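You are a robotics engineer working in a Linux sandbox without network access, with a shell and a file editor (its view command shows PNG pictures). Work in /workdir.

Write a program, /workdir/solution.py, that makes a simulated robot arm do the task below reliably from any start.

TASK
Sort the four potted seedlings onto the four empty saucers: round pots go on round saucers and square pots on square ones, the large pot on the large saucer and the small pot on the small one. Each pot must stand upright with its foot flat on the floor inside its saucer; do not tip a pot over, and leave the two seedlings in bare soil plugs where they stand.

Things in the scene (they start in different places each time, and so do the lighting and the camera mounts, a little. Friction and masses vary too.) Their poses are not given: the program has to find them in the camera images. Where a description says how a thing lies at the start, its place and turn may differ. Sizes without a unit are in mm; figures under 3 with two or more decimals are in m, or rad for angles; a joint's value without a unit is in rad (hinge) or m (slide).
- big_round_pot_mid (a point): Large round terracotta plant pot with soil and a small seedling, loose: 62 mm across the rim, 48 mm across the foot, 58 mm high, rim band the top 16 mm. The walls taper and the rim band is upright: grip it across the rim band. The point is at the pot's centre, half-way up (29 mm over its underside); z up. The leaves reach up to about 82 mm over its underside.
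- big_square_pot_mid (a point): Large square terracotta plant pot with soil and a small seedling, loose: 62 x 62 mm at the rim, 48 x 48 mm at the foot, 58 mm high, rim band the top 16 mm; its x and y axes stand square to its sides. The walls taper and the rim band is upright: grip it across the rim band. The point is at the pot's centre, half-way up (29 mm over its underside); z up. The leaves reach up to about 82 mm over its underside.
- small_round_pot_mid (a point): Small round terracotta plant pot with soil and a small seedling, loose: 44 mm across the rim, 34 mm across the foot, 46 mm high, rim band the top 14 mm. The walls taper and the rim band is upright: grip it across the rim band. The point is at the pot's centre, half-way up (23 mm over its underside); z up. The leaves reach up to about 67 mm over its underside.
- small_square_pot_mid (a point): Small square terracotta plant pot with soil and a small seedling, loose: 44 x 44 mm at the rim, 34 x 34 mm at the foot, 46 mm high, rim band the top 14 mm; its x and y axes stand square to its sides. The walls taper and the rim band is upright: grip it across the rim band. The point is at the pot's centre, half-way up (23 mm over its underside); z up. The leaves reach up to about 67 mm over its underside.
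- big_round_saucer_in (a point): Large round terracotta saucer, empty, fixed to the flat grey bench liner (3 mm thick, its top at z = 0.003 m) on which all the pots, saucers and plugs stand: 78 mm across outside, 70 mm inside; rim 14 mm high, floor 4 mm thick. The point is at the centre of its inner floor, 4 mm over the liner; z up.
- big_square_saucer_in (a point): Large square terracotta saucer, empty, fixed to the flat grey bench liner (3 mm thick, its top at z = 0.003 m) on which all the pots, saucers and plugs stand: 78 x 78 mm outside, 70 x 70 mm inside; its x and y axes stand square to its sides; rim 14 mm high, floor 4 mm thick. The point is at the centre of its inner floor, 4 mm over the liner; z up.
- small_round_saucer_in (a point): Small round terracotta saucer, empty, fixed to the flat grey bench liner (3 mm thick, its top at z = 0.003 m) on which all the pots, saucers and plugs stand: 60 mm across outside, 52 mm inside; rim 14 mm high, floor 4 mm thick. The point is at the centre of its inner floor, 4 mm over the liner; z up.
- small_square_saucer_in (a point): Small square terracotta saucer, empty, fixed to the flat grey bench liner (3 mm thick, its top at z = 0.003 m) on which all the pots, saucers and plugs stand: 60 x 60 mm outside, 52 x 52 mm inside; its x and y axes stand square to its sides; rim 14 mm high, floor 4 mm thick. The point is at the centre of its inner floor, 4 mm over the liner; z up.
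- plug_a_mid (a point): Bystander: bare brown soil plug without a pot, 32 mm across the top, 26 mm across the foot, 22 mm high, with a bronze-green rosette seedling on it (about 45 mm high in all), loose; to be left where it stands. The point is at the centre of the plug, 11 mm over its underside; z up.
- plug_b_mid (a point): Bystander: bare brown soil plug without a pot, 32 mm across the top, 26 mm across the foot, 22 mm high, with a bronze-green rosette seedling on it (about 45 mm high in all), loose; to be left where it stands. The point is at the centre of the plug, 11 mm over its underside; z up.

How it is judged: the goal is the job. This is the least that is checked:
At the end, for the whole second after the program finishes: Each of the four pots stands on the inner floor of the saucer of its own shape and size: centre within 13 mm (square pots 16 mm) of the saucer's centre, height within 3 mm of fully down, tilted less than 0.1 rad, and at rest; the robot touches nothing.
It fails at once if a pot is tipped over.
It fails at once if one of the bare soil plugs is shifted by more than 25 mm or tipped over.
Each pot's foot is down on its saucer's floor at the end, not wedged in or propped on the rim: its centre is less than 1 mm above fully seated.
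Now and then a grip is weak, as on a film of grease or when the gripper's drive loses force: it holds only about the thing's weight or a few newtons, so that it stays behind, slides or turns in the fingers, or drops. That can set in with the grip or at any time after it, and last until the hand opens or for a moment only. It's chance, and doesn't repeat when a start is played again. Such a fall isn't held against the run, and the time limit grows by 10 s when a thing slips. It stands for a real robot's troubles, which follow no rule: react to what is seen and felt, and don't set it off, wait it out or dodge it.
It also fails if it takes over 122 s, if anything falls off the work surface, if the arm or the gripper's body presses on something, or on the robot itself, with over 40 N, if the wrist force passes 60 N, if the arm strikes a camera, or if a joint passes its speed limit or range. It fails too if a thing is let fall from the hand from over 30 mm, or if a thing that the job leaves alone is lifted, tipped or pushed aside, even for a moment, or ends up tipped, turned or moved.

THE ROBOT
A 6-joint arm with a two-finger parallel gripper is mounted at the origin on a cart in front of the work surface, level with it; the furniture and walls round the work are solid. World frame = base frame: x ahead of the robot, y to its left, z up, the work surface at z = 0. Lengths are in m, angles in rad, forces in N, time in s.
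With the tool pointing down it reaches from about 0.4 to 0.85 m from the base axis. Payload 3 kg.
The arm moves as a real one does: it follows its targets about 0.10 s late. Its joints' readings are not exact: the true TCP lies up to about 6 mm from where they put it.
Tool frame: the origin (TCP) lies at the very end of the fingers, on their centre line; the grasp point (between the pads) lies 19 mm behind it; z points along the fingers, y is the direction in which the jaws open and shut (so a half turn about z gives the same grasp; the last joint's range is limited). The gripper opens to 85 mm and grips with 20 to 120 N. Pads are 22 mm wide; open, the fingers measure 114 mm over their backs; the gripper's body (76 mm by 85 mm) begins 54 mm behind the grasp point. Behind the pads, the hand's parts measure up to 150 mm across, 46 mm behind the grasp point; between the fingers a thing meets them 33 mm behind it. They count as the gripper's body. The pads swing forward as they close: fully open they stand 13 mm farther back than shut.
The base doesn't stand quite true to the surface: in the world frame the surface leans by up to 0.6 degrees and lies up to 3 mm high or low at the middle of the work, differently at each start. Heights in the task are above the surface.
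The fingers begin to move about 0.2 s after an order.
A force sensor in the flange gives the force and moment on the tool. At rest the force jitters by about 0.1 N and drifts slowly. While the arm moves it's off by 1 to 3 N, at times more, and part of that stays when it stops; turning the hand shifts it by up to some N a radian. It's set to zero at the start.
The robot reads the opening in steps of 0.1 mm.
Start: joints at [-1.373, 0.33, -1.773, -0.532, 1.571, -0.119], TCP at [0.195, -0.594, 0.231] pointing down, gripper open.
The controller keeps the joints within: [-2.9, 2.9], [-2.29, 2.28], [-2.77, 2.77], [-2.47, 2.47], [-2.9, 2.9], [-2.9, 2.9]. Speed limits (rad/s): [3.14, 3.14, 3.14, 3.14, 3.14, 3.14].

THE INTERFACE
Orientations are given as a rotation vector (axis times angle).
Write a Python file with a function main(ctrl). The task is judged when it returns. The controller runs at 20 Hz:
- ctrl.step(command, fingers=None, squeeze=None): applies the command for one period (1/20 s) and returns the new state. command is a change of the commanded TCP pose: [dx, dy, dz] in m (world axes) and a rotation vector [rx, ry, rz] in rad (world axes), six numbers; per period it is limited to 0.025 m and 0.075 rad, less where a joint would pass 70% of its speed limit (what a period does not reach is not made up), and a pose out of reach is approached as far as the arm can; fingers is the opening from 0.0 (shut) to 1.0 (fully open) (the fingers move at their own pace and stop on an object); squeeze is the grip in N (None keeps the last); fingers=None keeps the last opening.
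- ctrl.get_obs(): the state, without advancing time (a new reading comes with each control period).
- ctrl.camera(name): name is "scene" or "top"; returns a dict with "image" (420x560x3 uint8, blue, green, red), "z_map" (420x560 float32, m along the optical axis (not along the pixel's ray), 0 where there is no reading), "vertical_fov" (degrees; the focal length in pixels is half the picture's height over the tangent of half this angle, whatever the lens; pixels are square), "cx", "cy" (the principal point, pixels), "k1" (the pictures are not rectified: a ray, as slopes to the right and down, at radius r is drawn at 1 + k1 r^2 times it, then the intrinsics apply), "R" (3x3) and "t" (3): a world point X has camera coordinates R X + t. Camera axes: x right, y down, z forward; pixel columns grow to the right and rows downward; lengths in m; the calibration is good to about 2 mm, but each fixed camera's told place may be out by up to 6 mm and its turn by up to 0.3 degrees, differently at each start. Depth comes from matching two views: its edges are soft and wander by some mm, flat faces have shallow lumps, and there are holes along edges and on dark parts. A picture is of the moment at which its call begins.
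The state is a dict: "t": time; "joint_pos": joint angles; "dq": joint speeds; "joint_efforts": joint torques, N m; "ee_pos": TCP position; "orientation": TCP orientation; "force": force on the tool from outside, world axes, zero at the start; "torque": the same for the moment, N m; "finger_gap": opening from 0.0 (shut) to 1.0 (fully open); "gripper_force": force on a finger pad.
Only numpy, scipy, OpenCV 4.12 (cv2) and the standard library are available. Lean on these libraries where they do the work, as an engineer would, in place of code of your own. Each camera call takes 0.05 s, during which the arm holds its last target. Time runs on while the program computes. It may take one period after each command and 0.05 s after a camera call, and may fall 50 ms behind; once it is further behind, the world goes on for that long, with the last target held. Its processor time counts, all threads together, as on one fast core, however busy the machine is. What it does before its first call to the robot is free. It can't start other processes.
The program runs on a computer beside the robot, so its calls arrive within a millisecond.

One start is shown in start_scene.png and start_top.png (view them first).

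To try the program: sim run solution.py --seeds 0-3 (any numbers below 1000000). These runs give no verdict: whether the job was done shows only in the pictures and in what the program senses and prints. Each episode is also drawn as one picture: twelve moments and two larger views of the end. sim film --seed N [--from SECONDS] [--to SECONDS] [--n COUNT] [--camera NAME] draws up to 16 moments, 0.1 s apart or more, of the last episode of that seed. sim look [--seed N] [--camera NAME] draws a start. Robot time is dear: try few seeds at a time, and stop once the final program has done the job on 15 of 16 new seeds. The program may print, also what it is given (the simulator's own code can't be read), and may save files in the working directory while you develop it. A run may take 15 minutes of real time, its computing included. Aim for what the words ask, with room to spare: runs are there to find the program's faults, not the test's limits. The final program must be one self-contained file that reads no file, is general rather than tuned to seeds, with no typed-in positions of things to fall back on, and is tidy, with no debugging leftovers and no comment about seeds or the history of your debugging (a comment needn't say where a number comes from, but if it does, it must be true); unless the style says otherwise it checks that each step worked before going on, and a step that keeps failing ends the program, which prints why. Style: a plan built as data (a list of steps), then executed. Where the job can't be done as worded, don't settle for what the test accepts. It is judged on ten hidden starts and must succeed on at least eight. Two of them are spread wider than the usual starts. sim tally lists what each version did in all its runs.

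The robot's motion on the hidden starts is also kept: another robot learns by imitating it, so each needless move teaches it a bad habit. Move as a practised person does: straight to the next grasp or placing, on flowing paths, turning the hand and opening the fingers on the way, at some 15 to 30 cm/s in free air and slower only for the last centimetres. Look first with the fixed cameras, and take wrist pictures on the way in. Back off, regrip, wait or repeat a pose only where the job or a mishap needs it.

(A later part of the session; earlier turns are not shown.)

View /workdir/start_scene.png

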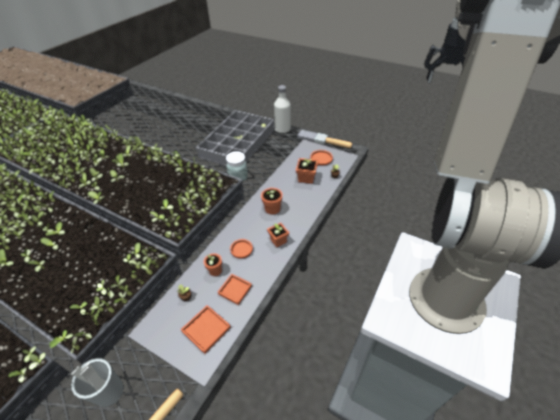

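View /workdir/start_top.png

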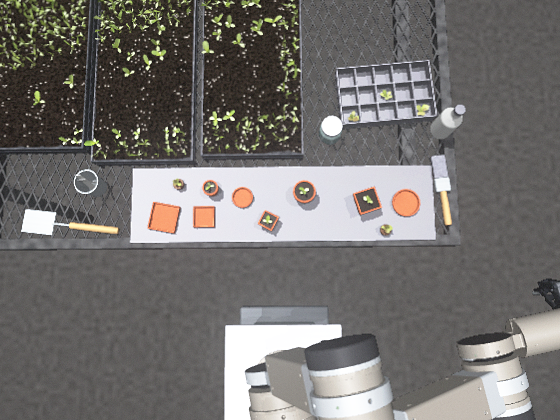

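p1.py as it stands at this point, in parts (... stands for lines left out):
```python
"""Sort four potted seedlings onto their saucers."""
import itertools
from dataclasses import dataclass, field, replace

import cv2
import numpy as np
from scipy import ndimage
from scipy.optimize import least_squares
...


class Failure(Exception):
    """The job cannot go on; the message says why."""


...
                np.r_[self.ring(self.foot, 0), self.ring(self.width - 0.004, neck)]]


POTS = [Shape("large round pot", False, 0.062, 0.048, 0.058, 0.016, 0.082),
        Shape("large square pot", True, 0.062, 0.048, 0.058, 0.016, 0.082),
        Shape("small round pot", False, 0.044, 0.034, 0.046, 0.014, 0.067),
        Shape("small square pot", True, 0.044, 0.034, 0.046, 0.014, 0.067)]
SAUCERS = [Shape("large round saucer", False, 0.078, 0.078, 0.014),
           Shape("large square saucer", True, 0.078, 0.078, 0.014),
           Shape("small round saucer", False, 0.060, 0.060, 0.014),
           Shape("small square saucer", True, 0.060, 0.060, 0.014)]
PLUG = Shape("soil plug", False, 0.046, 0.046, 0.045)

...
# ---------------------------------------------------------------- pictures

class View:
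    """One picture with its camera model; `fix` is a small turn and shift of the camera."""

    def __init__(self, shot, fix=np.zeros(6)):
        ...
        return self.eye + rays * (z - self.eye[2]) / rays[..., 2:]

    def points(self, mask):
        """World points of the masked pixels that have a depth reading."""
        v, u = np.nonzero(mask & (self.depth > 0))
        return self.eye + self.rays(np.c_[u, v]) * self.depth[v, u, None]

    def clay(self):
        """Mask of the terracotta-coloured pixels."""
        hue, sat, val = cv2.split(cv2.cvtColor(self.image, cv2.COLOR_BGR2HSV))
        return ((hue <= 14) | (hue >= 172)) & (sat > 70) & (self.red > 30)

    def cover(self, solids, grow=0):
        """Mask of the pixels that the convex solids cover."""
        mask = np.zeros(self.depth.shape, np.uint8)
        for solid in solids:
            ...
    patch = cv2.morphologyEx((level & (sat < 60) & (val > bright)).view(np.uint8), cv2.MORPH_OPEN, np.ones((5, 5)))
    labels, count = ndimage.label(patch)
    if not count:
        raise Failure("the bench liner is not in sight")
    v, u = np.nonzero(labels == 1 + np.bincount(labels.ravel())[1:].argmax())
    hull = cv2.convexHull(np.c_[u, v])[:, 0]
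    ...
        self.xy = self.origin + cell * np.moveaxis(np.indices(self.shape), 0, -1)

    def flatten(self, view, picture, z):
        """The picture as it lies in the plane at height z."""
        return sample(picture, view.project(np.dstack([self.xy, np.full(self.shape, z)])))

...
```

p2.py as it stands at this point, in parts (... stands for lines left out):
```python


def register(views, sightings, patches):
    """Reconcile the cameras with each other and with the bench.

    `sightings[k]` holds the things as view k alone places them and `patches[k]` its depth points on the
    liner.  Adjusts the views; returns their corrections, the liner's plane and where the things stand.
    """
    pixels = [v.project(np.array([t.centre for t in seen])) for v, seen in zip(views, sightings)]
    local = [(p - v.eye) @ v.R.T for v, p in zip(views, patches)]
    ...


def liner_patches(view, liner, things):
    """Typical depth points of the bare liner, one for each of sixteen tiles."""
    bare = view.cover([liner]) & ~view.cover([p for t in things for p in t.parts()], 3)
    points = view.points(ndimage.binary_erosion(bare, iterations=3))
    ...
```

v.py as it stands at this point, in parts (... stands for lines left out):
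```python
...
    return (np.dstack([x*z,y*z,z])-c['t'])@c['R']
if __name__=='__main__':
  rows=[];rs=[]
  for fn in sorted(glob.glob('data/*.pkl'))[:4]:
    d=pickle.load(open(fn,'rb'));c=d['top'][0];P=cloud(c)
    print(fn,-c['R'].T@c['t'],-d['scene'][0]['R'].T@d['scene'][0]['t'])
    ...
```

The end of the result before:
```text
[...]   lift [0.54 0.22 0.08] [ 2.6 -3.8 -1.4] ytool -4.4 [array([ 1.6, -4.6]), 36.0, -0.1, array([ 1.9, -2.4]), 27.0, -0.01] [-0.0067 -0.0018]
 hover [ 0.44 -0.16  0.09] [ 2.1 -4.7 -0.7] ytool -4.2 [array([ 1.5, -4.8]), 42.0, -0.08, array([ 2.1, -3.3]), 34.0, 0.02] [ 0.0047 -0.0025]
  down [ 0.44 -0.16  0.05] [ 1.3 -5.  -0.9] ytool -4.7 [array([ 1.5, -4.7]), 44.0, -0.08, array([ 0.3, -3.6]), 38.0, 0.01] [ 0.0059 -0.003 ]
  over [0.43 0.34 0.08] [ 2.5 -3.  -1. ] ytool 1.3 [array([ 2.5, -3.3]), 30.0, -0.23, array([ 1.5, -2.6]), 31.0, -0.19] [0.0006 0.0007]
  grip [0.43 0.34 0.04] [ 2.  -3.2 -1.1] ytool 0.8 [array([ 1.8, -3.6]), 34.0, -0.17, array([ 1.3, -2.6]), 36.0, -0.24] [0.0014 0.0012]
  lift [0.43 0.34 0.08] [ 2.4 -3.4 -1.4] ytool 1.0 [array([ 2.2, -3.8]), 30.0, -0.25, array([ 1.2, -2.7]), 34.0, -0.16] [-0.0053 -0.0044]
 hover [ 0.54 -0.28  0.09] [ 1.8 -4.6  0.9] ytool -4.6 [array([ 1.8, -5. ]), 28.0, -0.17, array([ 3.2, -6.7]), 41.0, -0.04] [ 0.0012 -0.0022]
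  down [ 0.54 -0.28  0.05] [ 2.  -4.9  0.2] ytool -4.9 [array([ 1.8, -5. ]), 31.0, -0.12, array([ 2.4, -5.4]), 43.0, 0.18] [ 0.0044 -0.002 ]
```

```bash
cd /workdir; cat > solution.py <<'E'
"""Sort four potted seedlings onto their saucers.

The two fixed cameras find the things by their silhouettes.  On the way the program sights the cap on
top of the wrist and the pot in the hand, which ties the arm's readings to what the cameras see.
The plan is a list of steps; a step that goes wrong raises Mishap, and the rest is planned anew.
"""
import itertools
from collections import Counter, deque, namedtuple
from dataclasses import dataclass, field

import cv2
import numpy as np
from scipy import ndimage
from scipy.optimize import least_squares
from scipy.spatial.transform import Rotation

cv2.setNumThreads(1)

DT = 0.05
UP = np.array([0.0, 0.0, 1.0])
LINER_TOP = 0.003
SAUCER_FLOOR = 0.004
POT_WALL = 0.004
SOIL_DEPTH = 0.005

FULL_OPENING = 0.085
CAP_RADIUS = 0.0305
CAP_ABOVE_TCP = 0.283
LEAST_RADIUS = 0.41        # of the TCP from the base axis
WRIST_RANGE = 2.5          # the hand's turn to either side of the arm's heading

GRIP_DEPTH = 0.023         # of the TCP under the pot's rim
SQUEEZE = 25.0
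SPEED = 0.28
TURN_SPEED = 1.2
TOUCH_SPEED = 0.010
SLOPE = 2.0                # of the keep-clear cone round every obstacle
MOST_MISHAPS = 5           # for each pot


class Failure(Exception):
    """The job cannot go on; the message says why."""


class Mishap(Exception):
    """A step went wrong with one pot, which has to be found again."""

    def __init__(self, index, what):
        super().__init__(f"the {POTS[index].name} {what}")
        self.index = index


def turn(yaw):
    c, s = np.cos(yaw), np.sin(yaw)
    return np.array([[c, -s, 0.0], [s, c, 0.0], [0.0, 0.0, 1.0]])


def ring(width, z, square=False, count=24):
    count, radius = (4, width / np.sqrt(2)) if square else (count, width / 2)
    a = (np.arange(count) + 0.5) * 2 * np.pi / count
    return np.c_[radius * np.cos(a), radius * np.sin(a), np.full(count, z)]


def across(direction):
    """Two unit vectors (rows) square to a direction."""
    return np.linalg.svd(direction[None])[2][1:]


# ---------------------------------------------------------------- things

@dataclass(frozen=True)
class Shape:
    name: str
    square: bool
    width: float
    foot: float
    height: float
    band: float = 0.0
    leaves: float = 0.0


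POTS = [Shape("large round pot", False, 0.062, 0.048, 0.058, 0.016, 0.082),
        Shape("large square pot", True, 0.062, 0.048, 0.058, 0.016, 0.082),
        Shape("small round pot", False, 0.044, 0.034, 0.046, 0.014, 0.067),
        Shape("small square pot", True, 0.044, 0.034, 0.046, 0.014, 0.067)]
SAUCERS = [Shape("large round saucer", False, 0.078, 0.078, 0.014),
           Shape("large square saucer", True, 0.078, 0.078, 0.014),
           Shape("small round saucer", False, 0.060, 0.060, 0.014),
           Shape("small square saucer", True, 0.060, 0.060, 0.014)]
PLUG = Shape("soil plug with its rosette", False, 0.040, 0.026, 0.045)


@dataclass
class Thing:
    """A shape in a pose; `pos` is the centre of its underside."""
    shape: Shape
    pos: np.ndarray
    rot: np.ndarray = field(default_factory=lambda: np.eye(3))

    @property
    def axis(self):
        return self.rot[:, 2]

    @property
    def yaw(self):
        return np.arctan2(self.rot[1, 0] - self.rot[0, 1], self.rot[0, 0] + self.rot[1, 1])

    @property
    def tilt(self):
        return np.arccos(np.clip(self.axis[2], -1, 1))

    @property
    def centre(self):
        return self.pos + self.axis * self.shape.height / 2

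    def section(self, width, z):
        return ring(width, z, self.shape.square) @ self.rot.T + self.pos

    def parts(self):
        """Corner points of its convex pieces: the body, and a pot's rim band."""
        s = self.shape
        foot, top = self.section(s.foot, 0), self.section(s.width, s.height)
        if not s.band:
            return [np.r_[foot, top]]
        neck = s.height - s.band
        return [np.r_[foot, self.section(s.width - 0.004, neck)], np.r_[self.section(s.width, neck), top]]

    def mouth(self):
        """The inner edge of a pot's rim and the edge of its soil."""
        s = self.shape
        return [self.section(s.width - 2 * POT_WALL, z) for z in (s.height, s.height - SOIL_DEPTH)]

    def crown(self):
        return ring(0.7 * self.shape.width, self.shape.leaves) @ self.rot.T + self.pos


# ---------------------------------------------------------------- the hand
# A hand pose is [x, y, z, yaw, lean about x, lean about y]; with no lean the fingers point down.

def hand_rotation(pose):
    return cv2.Rodrigues(np.array([pose[4], pose[5], 0.0]))[0] @ turn(pose[3]) * [1, -1, -1]


def hand_parts(gap):
    """The hand's convex pieces in the tool frame, as points on their faces."""
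    half = gap / 2
    back = 0.057 - np.sqrt(0.057 ** 2 - (half - 0.006) ** 2)
    pad = [(back, 0.011, half, half + 0.010), (back + 0.038, 0.012, half, half + 0.015)]
    links = [(back + 0.038, 0.018, half, half + 0.016), (back + 0.052, 0.018, 0.005, half + 0.033),
             (0.100, 0.018, 0.005, 0.065)]
    parts = [np.array([[x, side * y, -z] for z, wide, y0, y1 in levels
                       for x in (-wide, 0, wide) for y in np.linspace(y0, y1, 2 + int((y1 - y0) / 0.025))])
             for side in (-1, 1) for levels in (pad, links)]
    return parts + [np.concatenate([ring(0.085, -z, count=12) for z in (0.073, 0.14, 0.21, 0.28)])]


# ---------------------------------------------------------------- pictures

class View:
    """One picture with its camera model; `fix` is a small turn and shift of the camera."""

    def __init__(self, shot, fix):
        self.image, self.depth = shot["image"], shot["z_map"]
        self.f = self.image.shape[0] / 2 / np.tan(np.radians(shot["vertical_fov"]) / 2)
        self.c, self.k1 = np.array([shot["cx"], shot["cy"]]), shot["k1"]
        self.told = np.array(shot["R"]), -np.array(shot["R"]).T @ shot["t"]
        self.adjust(fix)
        self.red = self.image[..., 2].astype(np.float32) - self.image[..., 1]

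    def adjust(self, fix):
        self.R = self.told[0] @ cv2.Rodrigues(np.array(fix[:3]))[0]
        self.eye = self.told[1] + fix[3:]

    def project(self, points):
        p = (points - self.eye) @ self.R.T
        s = p[..., :2] / p[..., 2:]
        return s * (1 + self.k1 * (s * s).sum(-1, keepdims=True)) * self.f + self.c

    def rays(self, pixels):
        s = (pixels - self.c) / self.f
        s = s / (1 + self.k1 * (s * s).sum(-1, keepdims=True))
        return np.concatenate([s, np.ones_like(s[..., :1])], -1) @ self.R

    def at_height(self, pixels, z):
        rays = self.rays(pixels)
        return self.eye + rays * (z - self.eye[2]) / rays[..., 2:]

    def points(self, mask):
        """World points of the masked pixels that have a depth reading."""
        v, u = np.nonzero(mask & (self.depth > 0))
        return self.eye + self.rays(np.c_[u, v]) * self.depth[v, u, None]

    def clay(self):
        """Mask of the terracotta-coloured pixels."""
        hue, sat, _ = cv2.split(cv2.cvtColor(self.image, cv2.COLOR_BGR2HSV))
        return ((hue <= 14) | (hue >= 172)) & (sat > 70) & (self.red > 30)

    def cover(self, solids, grow=0):
        """Mask of the pixels that the convex solids cover."""
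        mask = np.zeros(self.depth.shape, np.uint8)
        for solid in solids:
            hull = cv2.convexHull(np.round(self.project(solid) * 16).astype(np.int32))
            cv2.fillConvexPoly(mask, hull, 1, shift=4)
        return cv2.dilate(mask, np.ones((2 * grow + 1,) * 2, np.uint8)) > 0

    def clutter(self, things, hand=()):
        """Mask that is 2 where the hand is in front, 1 on other terracotta things and 0 elsewhere."""
        others = self.cover([part for thing in things for part in thing.parts()], 1)
        return np.maximum(others.view(np.uint8), 2 * self.cover(hand).view(np.uint8))


def sample(picture, pixels, how=cv2.INTER_LINEAR):
    pixels = pixels.astype(np.float32)
    return cv2.remap(picture, pixels[..., 0], pixels[..., 1], how)


def border(view, solids, sign):
    """World points round the union (sign 1) or the overlap (-1) of convex solids, and normals in the picture."""
    hulls = []
    for solid in solids:
        px = view.project(solid)
        order = cv2.convexHull(px.astype(np.float32), returnPoints=False)[:, 0]
        side = np.roll(px[order], -1, 0) - px[order]
        length = np.linalg.norm(side, axis=1) + 1e-9
        hulls.append((solid[order], px[order], length, side[:, ::-1] * [1, -1] / length[:, None]))
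    points, normals = [], []
    for k, (corners, _, length, normal) in enumerate(hulls):
        ends = np.cumsum(length)
        s = np.arange(0.75, ends[-1], 1.5)
        i = np.searchsorted(ends, s)
        share = ((ends[i] - s) / length[i])[:, None]
        p = corners[i] * share + np.roll(corners, -1, 0)[i] * (1 - share)
        keep = np.ones(len(p), bool)
        for _, px, _, n in hulls[:k] + hulls[k + 1:]:
            keep &= sign * (view.project(p) @ n.T - (px * n).sum(1)).max(1) > 0
        points.append(p[keep])
        normals.append(sign * normal[i][keep])
    return np.concatenate(points), np.concatenate(normals)


def edges(view, thing, clutter, reach):
    """Where the clay should end: points, normals, the found edges' offsets (pixels) and the number sought."""
    points, normals = border(view, thing.parts(), 1)
    allowed = np.zeros(len(points))
    sight = view.eye - thing.centre
    if thing.shape.band and thing.axis @ sight > 0.35 * np.linalg.norm(sight):
        inner, inward = border(view, thing.mouth(), -1)
        points, normals, allowed = np.r_[points, inner], np.r_[normals, inward], np.r_[allowed, np.ones(len(inner))]
    px = view.project(points)
    free = sample(clutter, px[None], cv2.INTER_NEAREST)[0] <= allowed
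    steps = np.arange(-reach - 1, reach + 1.01, 0.25)
    profile = np.maximum(sample(view.red, px[:, None] + normals[:, None] * steps[:, None]), 0)
    fall = (profile[:, :-8] - profile[:, 8:]) * (profile[:, 8:] < 0.6 * profile[:, :-8])
    steps, peak = steps[4:-4], fall.max(1, keepdims=True)
    weight = np.maximum(fall - 0.6 * peak, 0) * (np.abs(steps - steps[fall.argmax(1), None]) <= 1) + 1e-9
    found = free & (peak[:, 0] > 18)
    return points[found], normals[found], (weight @ steps / weight.sum(1))[found], free.sum()


# `agree` and `sought` count edge points in each view; `cov` is the covariance of the foot's position.
Fit = namedtuple("Fit", "thing agree sought cov")

# Allowed motions in a fit, as columns (shift, then turn about the centre) scaled to their expected size.
ON_BENCH = np.diag([0.01, 0.01, 0, 0, 0, 0.2])[:, [0, 1, 5]]
FREE = np.diag([0.01, 0.01, 0.006, 0.15, 0.15, 0.2])


def fit(views, clutters, start, freedom, reaches=(3, 2, 1.5)):
    """Fit a thing's terracotta edges to the pictures, searching within each reach (pixels) in turn."""
    thing, size = start, freedom.shape[1]
    x = np.zeros(size + len(views))  # the motions, then each picture's swelling by blur
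    for reach in reaches:
        rows, offsets, sought = [], [], []
        for k, (view, clutter) in enumerate(zip(views, clutters)):
            points, normals, offset, count = edges(view, thing, clutter, reach)
            moves = freedom[:3].T[:, None] + np.cross(freedom[3:].T[:, None], points - thing.centre)
            flow = (view.project(points + 1e-3 * moves) - view.project(points)) * 1e3
            swell = np.tile(0.15 * np.eye(len(views))[k], (len(points), 1))
            rows.append(np.c_[(flow * normals).sum(-1).T, swell])
            offsets.append(offset)
            sought.append(count)
        J = np.concatenate(rows)
        target = np.concatenate(offsets) + J[:, :size] @ x[:size]
        for scale in (reach, reach / 2, 0.6, 0.4):
            weighted = J.T * 4 / (1 + ((target - J @ x) / scale) ** 2)
            cov = np.linalg.inv(weighted @ J + np.eye(len(x)))
            x = cov @ weighted @ target
        motion = freedom @ x[:size]
        rot = cv2.Rodrigues(motion[3:])[0] @ start.rot
        thing = Thing(start.shape, start.centre + motion[:3] - rot[:, 2] * start.shape.height / 2, rot)
    close = np.split(np.abs(target - J @ x) < 0.8, np.cumsum([len(o) for o in offsets])[:-1])
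    foot = freedom[:3] + np.cross(freedom[3:].T, thing.pos - thing.centre).T
    return Fit(thing, np.array([c.sum() for c in close]), np.array(sought), foot @ cov[:size, :size] @ foot.T)


def find_cap(view, guess):
    """Pixel of the centre of the plain grey cap on top of the wrist, or None."""
    centre = view.project(guess)
    spokes = view.project(guess + ring(2 * CAP_RADIUS, 0, count=48)) - centre
    tangents = np.roll(spokes, -1, 0) - np.roll(spokes, 1, 0)
    normals = tangents[:, ::-1] * [1, -1] / np.linalg.norm(tangents, axis=1, keepdims=True)
    normals *= np.sign((normals * spokes).sum(1, keepdims=True))
    picture = view.image.astype(np.float32)
    face = np.median(sample(picture, centre + 0.3 * spokes[None])[0], 0)
    for reach in (6, 4, 2.5):
        steps = np.arange(-reach, reach + 2, 0.25)
        lines = (centre + spokes)[:, None] + normals[:, None] * steps[:, None]
        contrast = np.linalg.norm(sample(picture, lines) - face, axis=-1)
        first = (contrast > 20).argmax(1)
        found = (first > 0) & (first < len(steps) - 6)
        level = (contrast * (np.arange(len(steps)) <= first[:, None] + 6)).max(1, keepdims=True)
        offset = steps[(contrast > level / 2).argmax(1)][found] - 0.125
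        J, x = np.c_[normals, np.ones(len(normals))][found], np.zeros(3)
        for scale in (reach, 2, 1, 0.5, 0.5):
            weighted = J.T / (1 + ((offset - J @ x) / scale) ** 2)
            x = np.linalg.solve(weighted @ J + np.diag([0.01, 0.01, 10]), weighted @ offset)
        centre = centre + x[:2]
    return centre if (np.abs(offset - J @ x) < 0.6).sum() >= 22 else None


class Grid:
    """A raster over the liner and a margin round it."""

    def __init__(self, liner, margin, cell):
        self.origin, self.cell = liner[:, :2].min(0) - margin, cell
        self.shape = tuple(((liner[:, :2].max(0) + margin - self.origin) / cell).astype(int))
        self.xy = self.origin + cell * np.moveaxis(np.indices(self.shape), 0, -1)

    def pixels(self, points):
        return ((points[..., :2] - self.origin) / self.cell)[..., ::-1]

    def flatten(self, view, picture, z):
        """The picture as it lies in the plane at height z."""
        return sample(picture.astype(np.float32), view.project(np.dstack([self.xy, np.full(self.shape, z)])))

    def inside(self, points):
        """Mask of the cells under the points' convex hull."""
        hull = cv2.convexHull(np.round(self.pixels(points) * 16).astype(np.int32))
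        return cv2.fillConvexPoly(np.zeros(self.shape, np.uint8), hull, 1, shift=4) > 0

    def distance(self, mask):
        """Each cell's distance from the nearest masked one."""
        return cv2.distanceTransform((~mask).view(np.uint8), cv2.DIST_L2, 5) * self.cell

    def cones(self, thing):
        """Keep-clear heights over and round a thing."""
        solids = [np.concatenate(thing.parts())] + ([thing.crown()] if thing.shape.leaves else [])
        return np.max([s[:, 2].max() - SLOPE * self.distance(self.inside(s)) for s in solids], 0).astype(np.float32)


def find_liner(view):
    """Outline of the liner: the largest bright grey patch at bench height."""
    _, sat, val = cv2.split(cv2.cvtColor(view.image, cv2.COLOR_BGR2HSV))
    level = np.zeros(sat.shape, bool)
    level[view.depth > 0] = np.abs(view.points(view.depth > 0)[:, 2] - LINER_TOP) < 0.025
    bright = 0.8 * np.percentile(val[level], 75)
    patch = cv2.morphologyEx((level & (sat < 60) & (val > bright)).view(np.uint8), cv2.MORPH_OPEN, np.ones((5, 5)))
    labels, count = ndimage.label(patch)
    if not count:
        raise Failure("the bench liner is not in sight")
    v, u = np.nonzero(labels == 1 + np.bincount(labels.ravel())[1:].argmax())
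    return view.at_height(cv2.convexHull(np.c_[u, v])[:, 0].astype(float), LINER_TOP)


def match(view, grid, shape):
    """Score maps, one for each turn, of a pot's rim or a saucer seen from above."""
    clay = grid.flatten(view, view.clay(), LINER_TOP + shape.height)
    half = int((shape.width * 0.71 + 0.008) / grid.cell)
    xy = np.moveaxis(np.indices((2 * half + 1,) * 2) - half, 0, -1) * grid.cell
    yaws = np.radians(np.arange(0, 90, 10) if shape.square else [0])
    weights = (-1.0, 1.0, -0.5) if shape.band else (0.5, 0.5, -1.0)
    scores = []
    for yaw in yaws:
        out = np.linalg.norm(xy @ turn(yaw)[:2, :2], np.inf if shape.square else 2, axis=-1) - shape.width / 2
        zones = out < -0.007, (out > -POT_WALL) & (out < 0), (out > 0.002) & (out < 0.008)
        kernel = sum(zone * weight / zone.sum() for zone, weight in zip(zones, weights))
        scores.append(cv2.filter2D(clay, -1, kernel.astype(np.float32)))
    return np.array(scores), yaws


def detect(view, grid, shapes):
    """The best place of each shape in the top picture, the surest first and no two in one place."""
    maps = {shape: match(view, grid, shape) for shape in shapes}
    found = {}
    while maps:
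        shape = max(maps, key=lambda s: maps[s][0].max())
        scores, yaws = maps.pop(shape)
        k, i, j = np.unravel_index(scores.argmax(), scores.shape)
        if scores[k, i, j] < 0.4:
            raise Failure(f"the {shape.name} is not in sight")
        found[shape] = Thing(shape, np.r_[grid.xy[i, j], LINER_TOP], turn(yaws[k]))
        taken = np.linalg.norm(grid.xy - grid.xy[i, j], axis=-1) < shape.width / 2 + 0.01
        for other, _ in maps.values():
            other[:, taken] = -1
    return [found[shape] for shape in shapes]


def find_plugs(view, grid, liner, things):
    """The two most colourful spots on the liner that are not pots or saucers."""
    bare = view.cover([liner], 2) & ~view.cover([p for t in things for p in t.parts()], 2)
    colour = grid.flatten(view, np.ptp(view.image, axis=2) * bare, LINER_TOP + PLUG.height / 2)
    colour = cv2.GaussianBlur(colour, (0, 0), 0.008 / grid.cell)
    plugs = []
    for _ in range(2):
        xy = grid.xy[np.unravel_index(colour.argmax(), colour.shape)]
        plugs.append(Thing(PLUG, np.r_[xy, LINER_TOP]))
        colour[np.linalg.norm(grid.xy - xy, axis=-1) < 0.03] = 0
    return plugs


def scenery_cones(view, grid, liner, things):
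    """Keep-clear heights of whatever stands behind and beside the liner."""
    points = view.points(~view.cover([liner] + [p for t in things for p in t.parts()], 3))
    points = points[(points[:, 2] > 0.02) & (points[:, 0] > liner[:, 0].min())]
    cells = np.round((points[:, :2] - grid.origin) / grid.cell).astype(int)
    within = ((cells >= 0) & (cells < grid.shape)).all(1)
    heights = np.zeros(grid.shape, np.float32)
    np.maximum.at(heights, tuple(cells[within].T), points[within, 2])
    heights = cv2.medianBlur(heights, 3)
    levels = np.arange(0.02, heights.max(), 0.008)
    cones = [z + 0.004 - SLOPE * grid.distance(heights > z) for z in levels]
    return np.max(cones + [np.full(grid.shape, LINER_TOP)], 0).astype(np.float32)


def liner_patches(view, liner, things):
    """Typical depth points of the bare liner, one for each of sixteen tiles."""
    bare = view.cover([liner]) & ~view.cover([p for t in things for p in t.parts()], 3)
    points = view.points(ndimage.binary_erosion(bare, iterations=3))
    low, high = liner[:, :2].min(0), liner[:, :2].max(0)
    tile = np.clip(((points[:, :2] - low) / (high - low) * [2, 8]).astype(int), 0, [1, 7]) @ [8, 1]
    return np.array([np.median(points[tile == k], 0) for k in range(16) if (tile == k).sum() > 50])


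def register(views, fits, patches):
    """Reconcile the cameras with each other and with the bench.

    `fits[k]` holds the things as view k alone places them and `patches[k]` its depth points on the liner.
    Adjusts the views; returns their corrections, the liner's plane and where the things stand.
    """
    pixels = [v.project(np.array([f.thing.centre for f in seen])) for v, seen in zip(views, fits)]
    trust = [np.array([[f.agree[0] >= max(15, 0.5 * f.sought[0])] for f in seen]) + 0.02 for seen in fits]
    local = [(p - v.eye) @ v.R.T for v, p in zip(views, patches)]
    lift = np.outer([f.thing.shape.height / 2 for f in fits[0]], UP)
    start = np.array([f.thing.pos[:2] for f in fits[0]])
    middle = patches[0][:, :2].mean(0)
    camera = [0.0025] * 3 + [0.003] * 3 + [0.002]  # turn, shift and depth scale
    spread = np.r_[camera, camera, 0.005, 0.005, 0.002]

    def unpack(x):
        errors = x[:17] * spread
        plane = np.r_[errors[14:16], LINER_TOP + errors[16] - errors[14:16] @ middle]
        xy = start + 0.003 * x[17:].reshape(-1, 2)
        return errors[:14].reshape(2, 7), plane, np.c_[xy, xy @ plane[:2] + plane[2]]

    def misfit(x):
        fixes, plane, feet = unpack(x)
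        terms = [x[:17]]
        for view, fix, px, weight, cloud in zip(views, fixes, pixels, trust, local):
            view.adjust(fix[:6])
            terms.append(((view.project(feet + lift) - px) * weight).ravel() / 0.2)
            p = (cloud * (1 + fix[6])) @ view.R + view.eye
            terms.append((p[:, 2] - p[:, :2] @ plane[:2] - plane[2]) / 0.002)
        return np.concatenate(terms)

    best = least_squares(misfit, np.zeros(17 + start.size), loss="soft_l1", f_scale=2.0, max_nfev=10, ftol=1e-3).x
    fixes, plane, feet = unpack(best)
    for view, fix in zip(views, fixes):
        view.adjust(fix[:6])
    return fixes[:, :6], plane, feet


# ---------------------------------------------------------------- what is known

class Bench:
    """The things on the bench, in the cameras' common frame."""

    def __init__(self, ctrl):
        top, scene = views = [View(ctrl.camera(name), np.zeros(6)) for name in ("top", "scene")]
        self.liner = find_liner(top)
        self.fine = Grid(self.liner, 0.03, 0.0025)
        things = detect(top, self.fine, POTS + SAUCERS)
        fits = []
        for view, reaches in ((top, (3, 2, 1.5)), (scene, (6, 4, 2, 1.5))):
            fits.append([fit([view], [view.clutter([o for o in things if o is not t])], t, ON_BENCH, reaches)
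                         for t in things])
        fixes, self.plane, feet = register(views, fits, [liner_patches(v, self.liner, things) for v in views])
        things = [Thing(f.thing.shape, foot, f.thing.rot) for f, foot in zip(fits[0], feet)]
        self.fixes = dict(zip(("top", "scene"), fixes))
        self.eyes = np.array([top.eye, scene.eye])
        self.pots, self.saucers = things[:4], things[4:]
        self.plugs = find_plugs(top, self.fine, self.liner, things)
        self.grid = Grid(self.liner, 0.2, 0.004)
        self.inset = self.grid.distance(~self.grid.inside(self.liner))
        self.fixed = np.max([scenery_cones(top, self.grid, self.liner, things)]
                            + [self.grid.cones(t) for t in self.saucers + self.plugs], 0)
        self.placed, self.confirmed = set(), set()

    def level(self, xy):
        return xy[:2] @ self.plane[:2] + self.plane[2]

    def seat(self, index):
        """A pot as it should stand in its saucer."""
        saucer = self.saucers[index]
        return Thing(POTS[index], saucer.pos + SAUCER_FLOOR * UP, saucer.rot)

    def besides(self, index):
        return self.saucers + self.pots[:index] + self.pots[index + 1:]

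    def heights(self, without=None):
        return np.max([self.fixed] + [self.grid.cones(p) for k, p in enumerate(self.pots) if k != without], 0)

    def intrusion(self, heights, poses, points):
        """For each hand pose, how far tool-frame points reach under the keep-clear heights."""
        world = points @ np.array([hand_rotation(p).T for p in poses]) + poses[:, None, :3]
        return (sample(heights, self.grid.pixels(world)) - world[..., 2]).max(1)

    def is_seated(self, index, pot):
        seat = self.seat(index)
        play = (SAUCERS[index].width - 0.008 - POTS[index].foot) / 2
        offset = np.linalg.norm((pot.pos - seat.pos)[:2] @ seat.rot[:2, :2], np.inf if pot.shape.square else 2)
        return offset < play + 0.001 and pot.tilt < 0.1 and pot.pos[2] - seat.pos[2] < 0.0035


class Alignment:
    """Kalman estimate of where the cameras see what the arm reports, and of the held pot's foot.

    The state is a shift (3), a turn (3), a stretch along the bench, a lean of the tool axis (2) and
    the foot's place in the tool frame (3).
    """

    def __init__(self, middle):
        self.middle = middle
        self.x = np.zeros(12)
        self.cov = np.diag(np.array([0.005] * 3 + [0.004] * 3 + [0.003] + [0.005] * 2 + [0.0] * 3) ** 2)

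    @property
    def foot(self):
        return self.x[9:]

    def basis(self, point, above_tcp=0.0, rot=np.zeros((3, 3))):
        arm = point - self.middle
        return np.c_[np.eye(3), np.cross(np.eye(3), arm).T, [0, arm[1], 0], above_tcp * np.eye(3)[:, :2], rot]

    def shift(self, point):
        return self.basis(point) @ self.x

    def observe(self, directions, basis, offset, noise):
        """Take in that a point is seen `offset` from its reported place, as far as the directions go."""
        H = directions @ basis
        surprise = directions @ offset - H @ self.x
        inverse = np.linalg.inv(H @ self.cov @ H.T + directions @ noise @ directions.T)
        if surprise @ inverse @ surprise < 25:
            gain = self.cov @ H.T @ inverse
            self.x, self.cov = self.x + gain @ surprise, self.cov - gain @ H @ self.cov

    def take(self, foot):
        """A new grip: the jaws centre the pot, but only across the pads."""
        self.x[9:] = foot
        self.cov[9:], self.cov[:, 9:] = 0, 0
        self.cov[9:, 9:] = np.diag([0.005, 0.0008, 0.005]) ** 2

    def allow_slide(self):
        self.cov[9:, 9:] += np.diag([0.002, 0.0003, 0.006]) ** 2


# ---------------------------------------------------------------- paths

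def ramp(distance, speed, ease):
    """Shares of a move done at each period, easing in and out over about `ease` seconds."""
    cruise = np.ones(max(1, int(np.ceil(distance / speed / DT))))
    rate = np.convolve(cruise, np.hanning(round(ease / DT) + 2)[1:-1])
    return np.cumsum(rate) / rate.sum()


def descent(drop, end_speed, braking):
    """Height still to go at each period of a descent that slows in proportion to it."""
    left, speed = [drop], 0.0
    while left[-1] > 0:
        speed = min(0.22, speed + 0.7 * DT, end_speed + braking * left[-1])
        left.append(max(left[-1] - speed * DT, 0.0))
    return np.array(left)


def delayed(series, delay, length):
    return series[np.clip(np.arange(length) - delay, 0, len(series) - 1)]


def plan_path(bench, heights, start, goal, points, margin, lifts, landing, loaded=False):
    """Hand poses, one for each period: a rise, a traverse and a descent that flow into each other.

    The tool-frame `points` stay `margin` over the keep-clear heights.  The path leaves and arrives
    upright over the two heights in `lifts`; `landing` is the descent's end speed and braking.
    It may bow to a side to stay low, within reach and, when loaded, over the liner.
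    """
    chord = goal - start
    length = np.linalg.norm(chord[:2])
    swing = abs(chord[3]) + np.linalg.norm(chord[4:])
    side = np.r_[-chord[1], chord[0], 0, 0, 0, 0] / max(length, 1e-6)
    least = min(LEAST_RADIUS, np.hypot(*start[:2]), np.hypot(*goal[:2]))

    def track(shares, bow):
        poses = start + np.outer(shares, chord) + np.outer(4 * shares * (1 - shares), bow * side)
        poses[:, 2] = 0
        gone = 12 * (length + 0.03 * swing) * np.array([shares, 1 - shares])
        ends = np.array([[start[2]], [goal[2]]])
        upright = (ends + np.minimum(gone, np.array(lifts)[:, None]) - gone[::-1] * 0) * (gone < 0.3)
        floor = np.maximum(bench.intrusion(heights, poses, points) + margin, upright.max(0))
        return poses, np.minimum(floor, (ends + gone).min(0))

    def cost(bow):
        poses, floor = track(np.linspace(0, 1, 30), bow)
        total = np.linalg.norm(np.diff(poses[:, :2], axis=0), axis=1).sum() + (2.5 if loaded else 1.0) * floor.max()
        total += 20 * max(0, least - np.hypot(*poses[:, :2].T).min())
        if loaded:
            inset = sample(bench.inset, bench.grid.pixels(poses[None]))[0]
            total += 20 * max(0, min(0.045, inset[0], inset[-1]) - inset.min())
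        return total + 0.1 * abs(bow)

    bow = min((b for b in (0, 0.025, -0.025, 0.05, -0.05, 0.08, -0.08, 0.13, -0.13) if abs(b) <= 0.25 * length), key=cost)
    span = max(np.hypot(length, 3.3 * bow), swing * SPEED / TURN_SPEED)
    shares = np.r_[0, ramp(span, SPEED, 0.55 if span > 0.03 else 0.3)]
    poses, floor = track(shares, bow)
    apex = max(floor[1:].max() + 0.004, goal[2] + lifts[1])
    poses[:, 2] = max(start[2] - apex, 0) * (1 - shares)
    climb = max(apex - start[2], 0)
    rise = climb * (np.r_[0, ramp(climb, 0.22, 0.35)] - 1)
    fall = descent(apex - goal[2], *landing) - (apex - goal[2])
    count = len(rise) + len(shares) + len(fall)

    def compose(wait, hold):
        path = delayed(poses, wait, count)
        path[:, 2] += apex + delayed(rise, 0, count) + delayed(fall, hold, count)
        return path, (path[:, 2] >= delayed(floor, wait, count) - 5e-4).all()

    wait = next((w for w in range(len(rise)) if compose(w, count)[1]), len(rise))
    hold = next((h for h in range(len(rise) // 2, wait + len(shares)) if compose(wait, h)[1]), wait + len(shares))
    return compose(wait, hold)[0][1:max(wait + len(shares), hold + len(fall), len(rise))]


# ---------------------------------------------------------------- the plan

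# `index` says which pot; `pose` is the hand's pose at the pot or at its saucer.
Step = namedtuple("Step", "action index pose", defaults=(None, None))


def entry_gap(shape):
    return min(FULL_OPENING, shape.width + 0.026)


def exit_gap(shape):
    return shape.width + 0.014


def grasp_poses(pot):
    """The hand poses from which a pot can be gripped across its rim band."""
    tcp = pot.pos + pot.axis * (pot.shape.height - GRIP_DEPTH)
    lean = np.cross(UP, pot.axis)[:2] / np.sinc(pot.tilt / np.pi)
    yaws = pot.yaw + np.arange(-4, 5) * np.pi / 2 if pot.shape.square else np.radians(np.arange(-180, 181, 12))
    yaws = yaws[np.abs(yaws - np.arctan2(tcp[1], tcp[0])) < WRIST_RANGE]
    return np.array([np.r_[tcp, yaw, lean] for yaw in yaws])


def make_plan(bench, hand):
    """The order of the pots and the hand's turns that give the least motion with room for the fingers."""
    todo = [k for k in range(len(POTS)) if k not in bench.placed]
    standing = {(k, False): bench.pots[k] for k in todo}
    standing.update({(k, True): bench.seat(k) if k in todo else bench.pots[k] for k in range(len(POTS))})
    cones = {site: bench.grid.cones(pot) for site, pot in standing.items()}
    poses, crowding, blindness = {}, {}, {}
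    for site in itertools.product(todo, (False, True)):
        pot = standing[site]
        points = np.concatenate(hand_parts((exit_gap if site[1] else entry_gap)(pot.shape)))
        poses[site] = grasp_poses(pot)
        crowding[site] = {other: bench.intrusion(heights, poses[site], points)
                          for other, heights in {**cones, None: bench.fixed}.items()}
        sight = pot.pos - bench.eyes[1]
        blindness[site] = np.sin(poses[site][:, 3] - np.arctan2(sight[1], sight[0])) ** 2

    def best_turns(order):
        """Seconds of motion plus penalties, and the poses, of the best way through one order."""
        done, last, costs, trails = set(bench.placed), hand[None], np.zeros(1), [[]]
        for site in itertools.product(order, (False, True)):
            others = [None] + [(k, k in done) for k in range(len(POTS)) if k != site[0]]
            tight = np.maximum(np.max([crowding[site][o] for o in others], 0) + 0.010, 0) / 0.010
            change = poses[site][:, None] - last
            total = costs + np.linalg.norm(change[..., :2], axis=-1) / SPEED
            total += 0.3 * np.abs(change[..., 3]) + 0.15 * change[..., 3] ** 2
            costs = total.min(1) + 0.5 * tight + tight ** 2 + 0.3 * blindness[site]
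            trails = [trails[k] + [pose] for k, pose in zip(total.argmin(1), poses[site])]
            last = poses[site]
            if site[1]:
                done.add(site[0])
        return costs.min(), trails[costs.argmin()], order

    _, trail, order = min(map(best_turns, itertools.permutations(todo)), key=lambda way: way[0])
    plan = []
    for index, pick, place in zip(order, trail[::2], trail[1::2]):
        plan += [Step("reach", index, pick), Step("grip", index), Step("carry", index, place),
                 Step("set_down", index), Step("release", index)]
    return plan + [Step("inspect")]


# ---------------------------------------------------------------- the arm

class Arm:
    """Sends hand poses to the controller and keeps the latest readings."""

    def __init__(self, ctrl):
        self.ctrl, self.obs = ctrl, ctrl.get_obs()
        self.pose = np.r_[self.tcp, np.arctan2(self.rot[1, 0], self.rot[0, 0]), 0, 0]
        self.sent = self.rot
        self.velocity = np.zeros(6)
        self.opening = FULL_OPENING
        self.forces = deque([self.obs["force"][2]] * 9, maxlen=9)

    @property
    def tcp(self):
        return np.array(self.obs["ee_pos"])

    @property
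    def rot(self):
        return Rotation.from_rotvec(self.obs["orientation"]).as_matrix()

    @property
    def gap(self):
        return self.obs["finger_gap"] * FULL_OPENING

    @property
    def push(self):
        """The recent rise of the upward force on the hand."""
        return self.forces[-1] - np.median(list(self.forces)[:-2])

    def step(self, pose):
        change = pose - self.pose
        size = max(np.linalg.norm(change[:3]) / 0.024, (abs(change[3]) + np.linalg.norm(change[4:])) / 0.073, 1)
        self.velocity = change / size
        self.pose = self.pose + self.velocity
        rot = hand_rotation(self.pose)
        command = np.r_[self.velocity[:3], Rotation.from_matrix(rot @ self.sent.T).as_rotvec()]
        self.obs, self.sent = self.ctrl.step(command, fingers=self.opening / FULL_OPENING, squeeze=SQUEEZE), rot
        self.forces.append(self.obs["force"][2])

    def wait_for(self, condition, seconds):
        for _ in range(round(seconds / DT)):
            self.step(self.pose)
            if condition():
                return True
        return False

    def brake(self):
        velocity = np.where(np.arange(6) == 2, np.maximum(self.velocity, 0), self.velocity)
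        for share in (0.8, 0.6, 0.4, 0.2):
            self.step(self.pose + share * velocity)


# ---------------------------------------------------------------- the steps

class Job:
    """Carries out the steps of a plan, one method for each action."""

    def __init__(self, ctrl):
        self.ctrl = ctrl
        self.bench = Bench(ctrl)
        self.arm = Arm(ctrl)
        self.align = Alignment(self.bench.liner.mean(0))
        self.held_gap = self.held_rot = self.held_depth = None

    # -- looking

    def look(self, name):
        """Take a picture and sight the wrist's cap in it; returns the view and the hand as it was then."""
        arm, align = self.arm, self.align
        arm.obs = self.ctrl.get_obs()
        view = View(self.ctrl.camera(name), self.bench.fixes[name])
        tcp, rot = arm.tcp, arm.rot
        cap = tcp - rot[:, 2] * CAP_ABOVE_TCP
        basis = align.basis(cap, CAP_ABOVE_TCP)
        guess = cap + basis @ align.x
        pixel = find_cap(view, guess) if rot[2, 2] < -0.995 else None
        if pixel is not None:
            align.observe(across(guess - view.eye), basis, view.at_height(pixel, guess[2]) - cap, 0.001 ** 2 * np.eye(3))
        return view, [part @ rot.T + tcp + align.shift(tcp) for part in hand_parts(arm.gap)]

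    def held_pot(self, index):
        tcp, rot = self.arm.tcp, self.arm.rot
        return Thing(POTS[index], tcp + self.align.shift(tcp) + rot @ self.align.foot, rot @ self.held_rot)

    def sight_carried_pot(self, index):
        """See whether the pot has slid or swung in the fingers."""
        view, hand = self.look("scene")
        pot, tcp, rot = self.held_pot(index), self.arm.tcp, self.arm.rot
        clutter = view.clutter(self.bench.besides(index), hand)
        directions = across(pot.pos - view.eye)
        freedom = np.c_[np.r_[0.005 * directions.T, np.zeros((3, 2))], np.r_[0, 0, 0, 0.08 * rot[:, 1]]]
        best = max((fit([view], [clutter], Thing(pot.shape, pot.pos - slide * UP, pot.rot), freedom)
                    for slide in (0, 0.008, 0.016)), key=lambda f: f.agree[0])
        if best.agree[0] >= max(12, 0.5 * best.sought[0]):
            self.align.allow_slide()
            self.align.observe(directions, self.align.basis(tcp, rot=rot), best.thing.pos - tcp,
                               best.cov + 0.001 ** 2 * np.eye(3))

    def fit_pot(self, index, looks, start, freedom=FREE, reaches=(4, 3, 2, 1.5)):
        clutters = [view.clutter(self.bench.besides(index), hand) for view, hand in looks]
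        return fit([view for view, _ in looks], clutters, start, freedom, reaches)

    def confirm_placed(self, looks):
        """Mark the placed pots that both cameras see seated in their saucers."""
        bench = self.bench
        for index in bench.placed - bench.confirmed:
            seen = self.fit_pot(index, looks, bench.pots[index])
            if (seen.agree >= np.maximum([20, 12], 0.6 * seen.sought)).all() and bench.is_seated(index, seen.thing):
                bench.pots[index] = seen.thing
                bench.confirmed.add(index)

    # -- moving

    def path_to(self, goal, points, margin, lifts, landing, carried=None):
        """A path in the arm's frame to a goal in the cameras' frame."""
        shift = np.r_[self.align.shift(self.arm.pose[:3]), 0, 0, 0]
        heights = self.bench.heights(carried)
        return plan_path(self.bench, heights, self.arm.pose + shift, goal, points, margin, lifts, landing,
                         carried is not None) - shift

    def follow(self, path, aim=None, pictures=None, watch=None):
        """Run along a path, bending its end to `aim()` as the estimates improve.

        `pictures` maps periods to calls that take one picture each; the path goes on meanwhile.
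        `watch(period)` is called after each period and ends the run by returning True.
        """
        arm, pictures = self.arm, pictures or {}
        bend, wanted, trim = np.zeros(3), np.zeros(3), np.zeros(3)
        recent = deque(maxlen=3)
        k = 0
        while k < len(path):
            pose = path[k:k + 2].mean(0) if k in pictures else path[k].copy()
            away = np.linalg.norm(path[k, :2] - path[-1, :2])
            if aim and (k > len(path) / 3 or away < 0.001):
                wanted += 0.4 * (aim() - path[-1, :3] - wanted)
                bend += 0.5 * (wanted - bend)
            recent.append(pose[:3] + bend)
            if aim and k >= 3 and np.linalg.norm(path[k - 3, :2] - path[-1, :2]) < 0.002:
                trim[:2] += 0.2 * np.clip(recent[0] - arm.tcp, -0.003, 0.003)[:2]  # against joint friction
            pose[:3] += bend + trim
            arm.step(pose)
            if watch and watch(k):
                return True
            if k in pictures:
                pictures[k]()
                k += 1
            k += 1
        return False

    def open_when_clear(self, gap, path):
        """A watch that sets the fingers' opening once the hand has risen clear of the pot it is leaving."""
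        clear = min(self.arm.pose[2] + GRIP_DEPTH, path[:, 2].max() - 0.001)

        def watch(k):
            if path[k, 2] >= clear:
                self.arm.opening = gap
        return watch

    def step_aside(self, spot):
        """Move the hand the shortest way to where both cameras see a spot on the bench."""
        bench, arm = self.bench, self.arm
        offsets = np.array(list(itertools.product(np.arange(-0.09, 0.1, 0.03), np.arange(-0.36, 0.37, 0.03))))
        goals = np.tile(np.r_[arm.pose[:2], max(arm.pose[2], 0.13), arm.pose[3], 0, 0], (len(offsets), 1))
        goals[:, :2] += offsets
        heading = np.arctan2(goals[:, 1], goals[:, 0])
        goals[:, 3] = np.clip(goals[:, 3], heading - WRIST_RANGE, heading + WRIST_RANGE)
        outward = np.c_[np.cos(heading), np.sin(heading), 0 * heading]
        # Balls (back towards the base, up, radius) that enclose the hand and the wrist.
        balls = [(0, 0.02, 0.05), (0, 0.08, 0.07), (0, 0.17, 0.045), (0, 0.26, 0.04), (0.1, 0.22, 0.045), (0.2, 0.22, 0.07)]
        room = np.min([np.linalg.norm((goals[:, :3] - back * outward + up * UP - spot) @ across(eye - spot).T, axis=1) - radius
                       for eye in bench.eyes for back, up, radius in balls], 0)
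        points = np.concatenate(hand_parts(max(arm.gap, arm.opening)))
        unfit = (np.maximum(0.04 - room, 0) + np.maximum(LEAST_RADIUS - np.hypot(*goals[:, :2].T), 0)
                 + np.maximum(bench.intrusion(bench.heights(), goals, points) + 0.02, 0))
        goal = goals[(np.linalg.norm(offsets, axis=1) + 50 * unfit).argmin()]
        self.follow(self.path_to(goal, points, 0.012, (min(0.03, goal[2] - arm.pose[2]), 0), (0.03, 6)))
        arm.wait_for(lambda: np.linalg.norm(arm.tcp - arm.pose[:3]) < 0.005, 0.3)

    # -- actions

    def reach(self, step):
        """Bring the open fingers round a pot's rim band."""
        arm, gap = self.arm, entry_gap(POTS[step.index])
        lift = GRIP_DEPTH + 0.006
        path = self.path_to(step.pose, np.concatenate(hand_parts(max(gap, arm.opening))), 0.012,
                            (lift if arm.pose[2] < 0.06 else 0, lift), (0.03, 6))
        entry = np.nonzero(path[:, 2] > path[-1, 2] + GRIP_DEPTH)[0][-1]
        pictures = {entry - 11: lambda: self.look("scene"), entry - 7: lambda: self.look("top")}
        opener = self.open_when_clear(gap, path)

        def watch(k):
            opener(k)
            return k > entry - 3 and arm.push > 8

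        if self.follow(path, lambda: step.pose[:3] - self.align.shift(step.pose[:3]), pictures, watch):
            arm.step(np.r_[arm.tcp + 0.002 * UP, arm.pose[3:]])
            raise Mishap(step.index, "was in the way of the fingers")

    def grip(self, step):
        """Close on the pot and see where it sits in the hand."""
        arm, align, bench, index = self.arm, self.align, self.bench, step.index
        pot = bench.pots[index]
        arm.opening = 0.0
        arm.step(arm.pose)
        self.confirm_placed([self.look("top"), self.look("scene")])
        gaps = deque([np.inf], maxlen=2)

        def closed():
            gaps.append(arm.gap)
            return arm.gap < entry_gap(pot.shape) - 0.005 and gaps[0] - gaps[1] < 0.0015

        if not arm.wait_for(closed, 2.0) or abs(arm.gap - pot.shape.width + 0.001) > 0.005:
            raise Mishap(index, f"was not gripped (the fingers stopped at {arm.gap * 1000:.0f} mm)")
        view, hand = self.look("scene")
        tcp, rot = arm.tcp, arm.rot
        own = rot.T @ pot.rot
        if pot.shape.square:
            own = own @ turn(-(Thing(pot.shape, tcp, own * [[1], [-1], [-1]]).yaw + np.pi / 4) % (np.pi / 2) - np.pi / 4)
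        self.held_gap, self.held_rot = arm.gap, own
        align.take(own[:, 2] * (GRIP_DEPTH - pot.shape.height))
        basis = align.basis(tcp, rot=rot)
        align.observe(np.array([rot[:, 0], rot[:, 2]]), basis, pot.pos - tcp, 0.001 ** 2 * np.eye(3))
        seen = self.fit_pot(index, [(view, hand)], self.held_pot(index), ON_BENCH * [0.5, 0.5, 0.1], (3, 2, 1.5))
        if seen.agree[0] >= max(12, 0.5 * seen.sought[0]):
            align.observe(np.eye(3)[:2], basis, seen.thing.pos - tcp, seen.cov + 0.001 ** 2 * np.eye(3))
        self.held_depth = align.foot[2]

    def check_hold(self, index):
        if self.arm.gap < self.held_gap - 0.005:
            self.bench.pots[index] = self.held_pot(index)
            self.arm.brake()
            raise Mishap(index, "slipped out of the fingers")

    def carry(self, step):
        """Lift the pot and bring it down into its saucer, to just above the floor."""
        arm, align, bench, index = self.arm, self.align, self.bench, step.index
        rot = hand_rotation(step.pose)

        def hover():
            foot = np.r_[align.foot[:2], max(align.foot[2], self.held_depth)]
            return bench.seat(index).pos + 0.002 * UP - rot @ foot

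        pot = Thing(POTS[index], align.foot, self.held_rot)
        points = np.concatenate(hand_parts(self.held_gap) + pot.parts() + [[pot.pos]])
        path = self.path_to(np.r_[hover(), step.pose[3:]], points, 0.016, (0.02, 0.022), (TOUCH_SPEED, 3.5), index)
        entry = np.nonzero(path[:, 2] > path[-1, 2] + 0.012)[0][-1]
        near = np.nonzero(np.linalg.norm(path[:, :3] - path[-1, :3], axis=1) > 0.065)[0]
        moment = min(entry - 9, near[-1] if len(near) else entry)
        pictures = {moment: lambda: self.sight_carried_pot(index), moment + 4: lambda: self.look("top")}

        def watch(k):
            self.check_hold(index)
            return k > entry - 4 and arm.push > 6

        self.follow(path, lambda: hover() - align.shift(hover()), pictures, watch)

    def set_down(self, step):
        """Lower the pot until it is felt to stand."""
        arm, align, index = self.arm, self.align, step.index
        floor = self.bench.seat(index).pos[2]

        def clearance():
            return self.held_pot(index).pos[2] + (align.foot[2] - self.held_depth) - floor

        for _ in range(round(0.04 / TOUCH_SPEED / DT)):
            if arm.push > 3.5 or clearance() < -0.004:
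                break
            arm.step(arm.pose - np.r_[TOUCH_SPEED * DT * UP, 0, 0, 0])
            self.check_hold(index)
        else:
            raise Failure(f"the arm does not bring the {POTS[index].name} down")
        arm.pose_relief = max(0.001, arm.tcp[2] - arm.pose[2] - 0.002)

    def release(self, step):
        arm, bench, index = self.arm, self.bench, step.index
        pot = self.held_pot(index)
        arm.opening = exit_gap(pot.shape)
        arm.step(arm.pose + np.r_[arm.pose_relief * UP, 0, 0, 0])
        if not arm.wait_for(lambda: arm.gap > self.held_gap + 0.004, 2.0):
            raise Failure("the fingers do not open")
        bench.pots[index] = Thing(pot.shape, np.r_[pot.pos[:2], bench.seat(index).pos[2]], turn(pot.yaw))
        bench.placed.add(index)
        self.last = index

    def inspect(self, _):
        """Withdraw, and look at the pots that have not yet been seen seated."""
        bench = self.bench
        while waiting := bench.placed - bench.confirmed:
            index = min(waiting, key=lambda k: np.linalg.norm(bench.pots[k].pos - self.arm.tcp))
            self.step_aside(bench.pots[index].centre)
            self.confirm_placed([self.look("top"), self.look("scene")])
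            if index not in bench.confirmed:
                raise Mishap(index, "is not seen seated in its saucer")

    def find(self, index):
        """Look for a pot after a mishap."""
        arm, bench = self.arm, self.bench
        bench.placed.discard(index)
        bench.confirmed.discard(index)
        arm.opening = entry_gap(POTS[index])
        arm.wait_for(lambda: arm.gap > arm.opening - 0.01, 1.0)
        self.step_aside(np.r_[bench.pots[index].pos[:2], 0.03])
        looks = [self.look("top"), self.look("scene")]
        start = detect(looks[0][0], bench.fine, [POTS[index]])[0]
        seen = self.fit_pot(index, looks, start)
        print("found", seen.thing.pos, seen.thing.tilt, seen.agree, seen.sought)
        if (seen.agree < 0.5 * seen.sought).any():
            raise Failure("lost")
        bench.pots[index] = seen.thing
        if bench.is_seated(index, seen.thing):
            bench.placed.add(index)
            bench.confirmed.add(index)


def main(ctrl):
    try:
        job = Job(ctrl)
        mishaps = Counter()
        plan = make_plan(job.bench, job.arm.pose)
        while plan:
            step = plan.pop(0)
            try:
                getattr(job, step.action)(step)
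            except Mishap as mishap:
                print(f"{step.action}: {mishap}")
                mishaps[mishap.index] += 1
                if mishaps[mishap.index] > MOST_MISHAPS:
                    raise Failure(f"{mishap} too often") from mishap
                job.find(mishap.index)
                plan = make_plan(job.bench, job.arm.pose)
        print("All four pots are seen seated in their saucers.")
    except Failure as failure:
        print(f"Stopped: {failure}.")
E
cat > t6.py <<'E'
from solution import *
import solution as S
import pickle,glob,time
class C:
    def __init__(s,d):s.d=d
    def camera(s,n):return s.d[n][0]
    def get_obs(s):return s.d['obs']
ims=[]
for fn in sorted(glob.glob('data/*.pkl'))[:4]:
    d=pickle.load(open(fn,'rb'));t=time.process_time()
    j=Job(C(d));b=j.bench;t1=time.process_time();plan=make_plan(b,j.arm.pose);print('time',t1-t,time.process_time()-t1)
    print([(s.action,s.index,s.pose[3].round(2)) for s in plan if s.pose is not None])
    h=b.heights();im=cv2.applyColorMap(np.clip(h/.15*255,0,255).astype('u1'),cv2.COLORMAP_TURBO)[::-1,::-1];ims.append(cv2.resize(im,(1500,450)))
    looks=[(View(d[n][1],b.fixes[n]),[]) for n in('top','scene')]
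    for wall,soil in((.003,.005),(.004,.005),(.005,.005),(.004,.002),(.004,.008),(.005,.008)):
        S.POT_WALL,S.SOIL_DEPTH=wall,soil
        r=[j.fit_pot(i,looks,b.pots[i]) for i in range(4)]
        print(wall,soil,sum(f.agree for f in r),sum(f.sought for f in r),[(round(float(f.thing.tilt),3),round(float(f.thing.pos[2]-b.pots[i].pos[2])*1e3,1)) for i,f in enumerate(r)])
    S.POT_WALL,S.SOIL_DEPTH=.004,.005
cv2.imwrite('a.png',np.vstack(ims))
E
python3 t6.py
```

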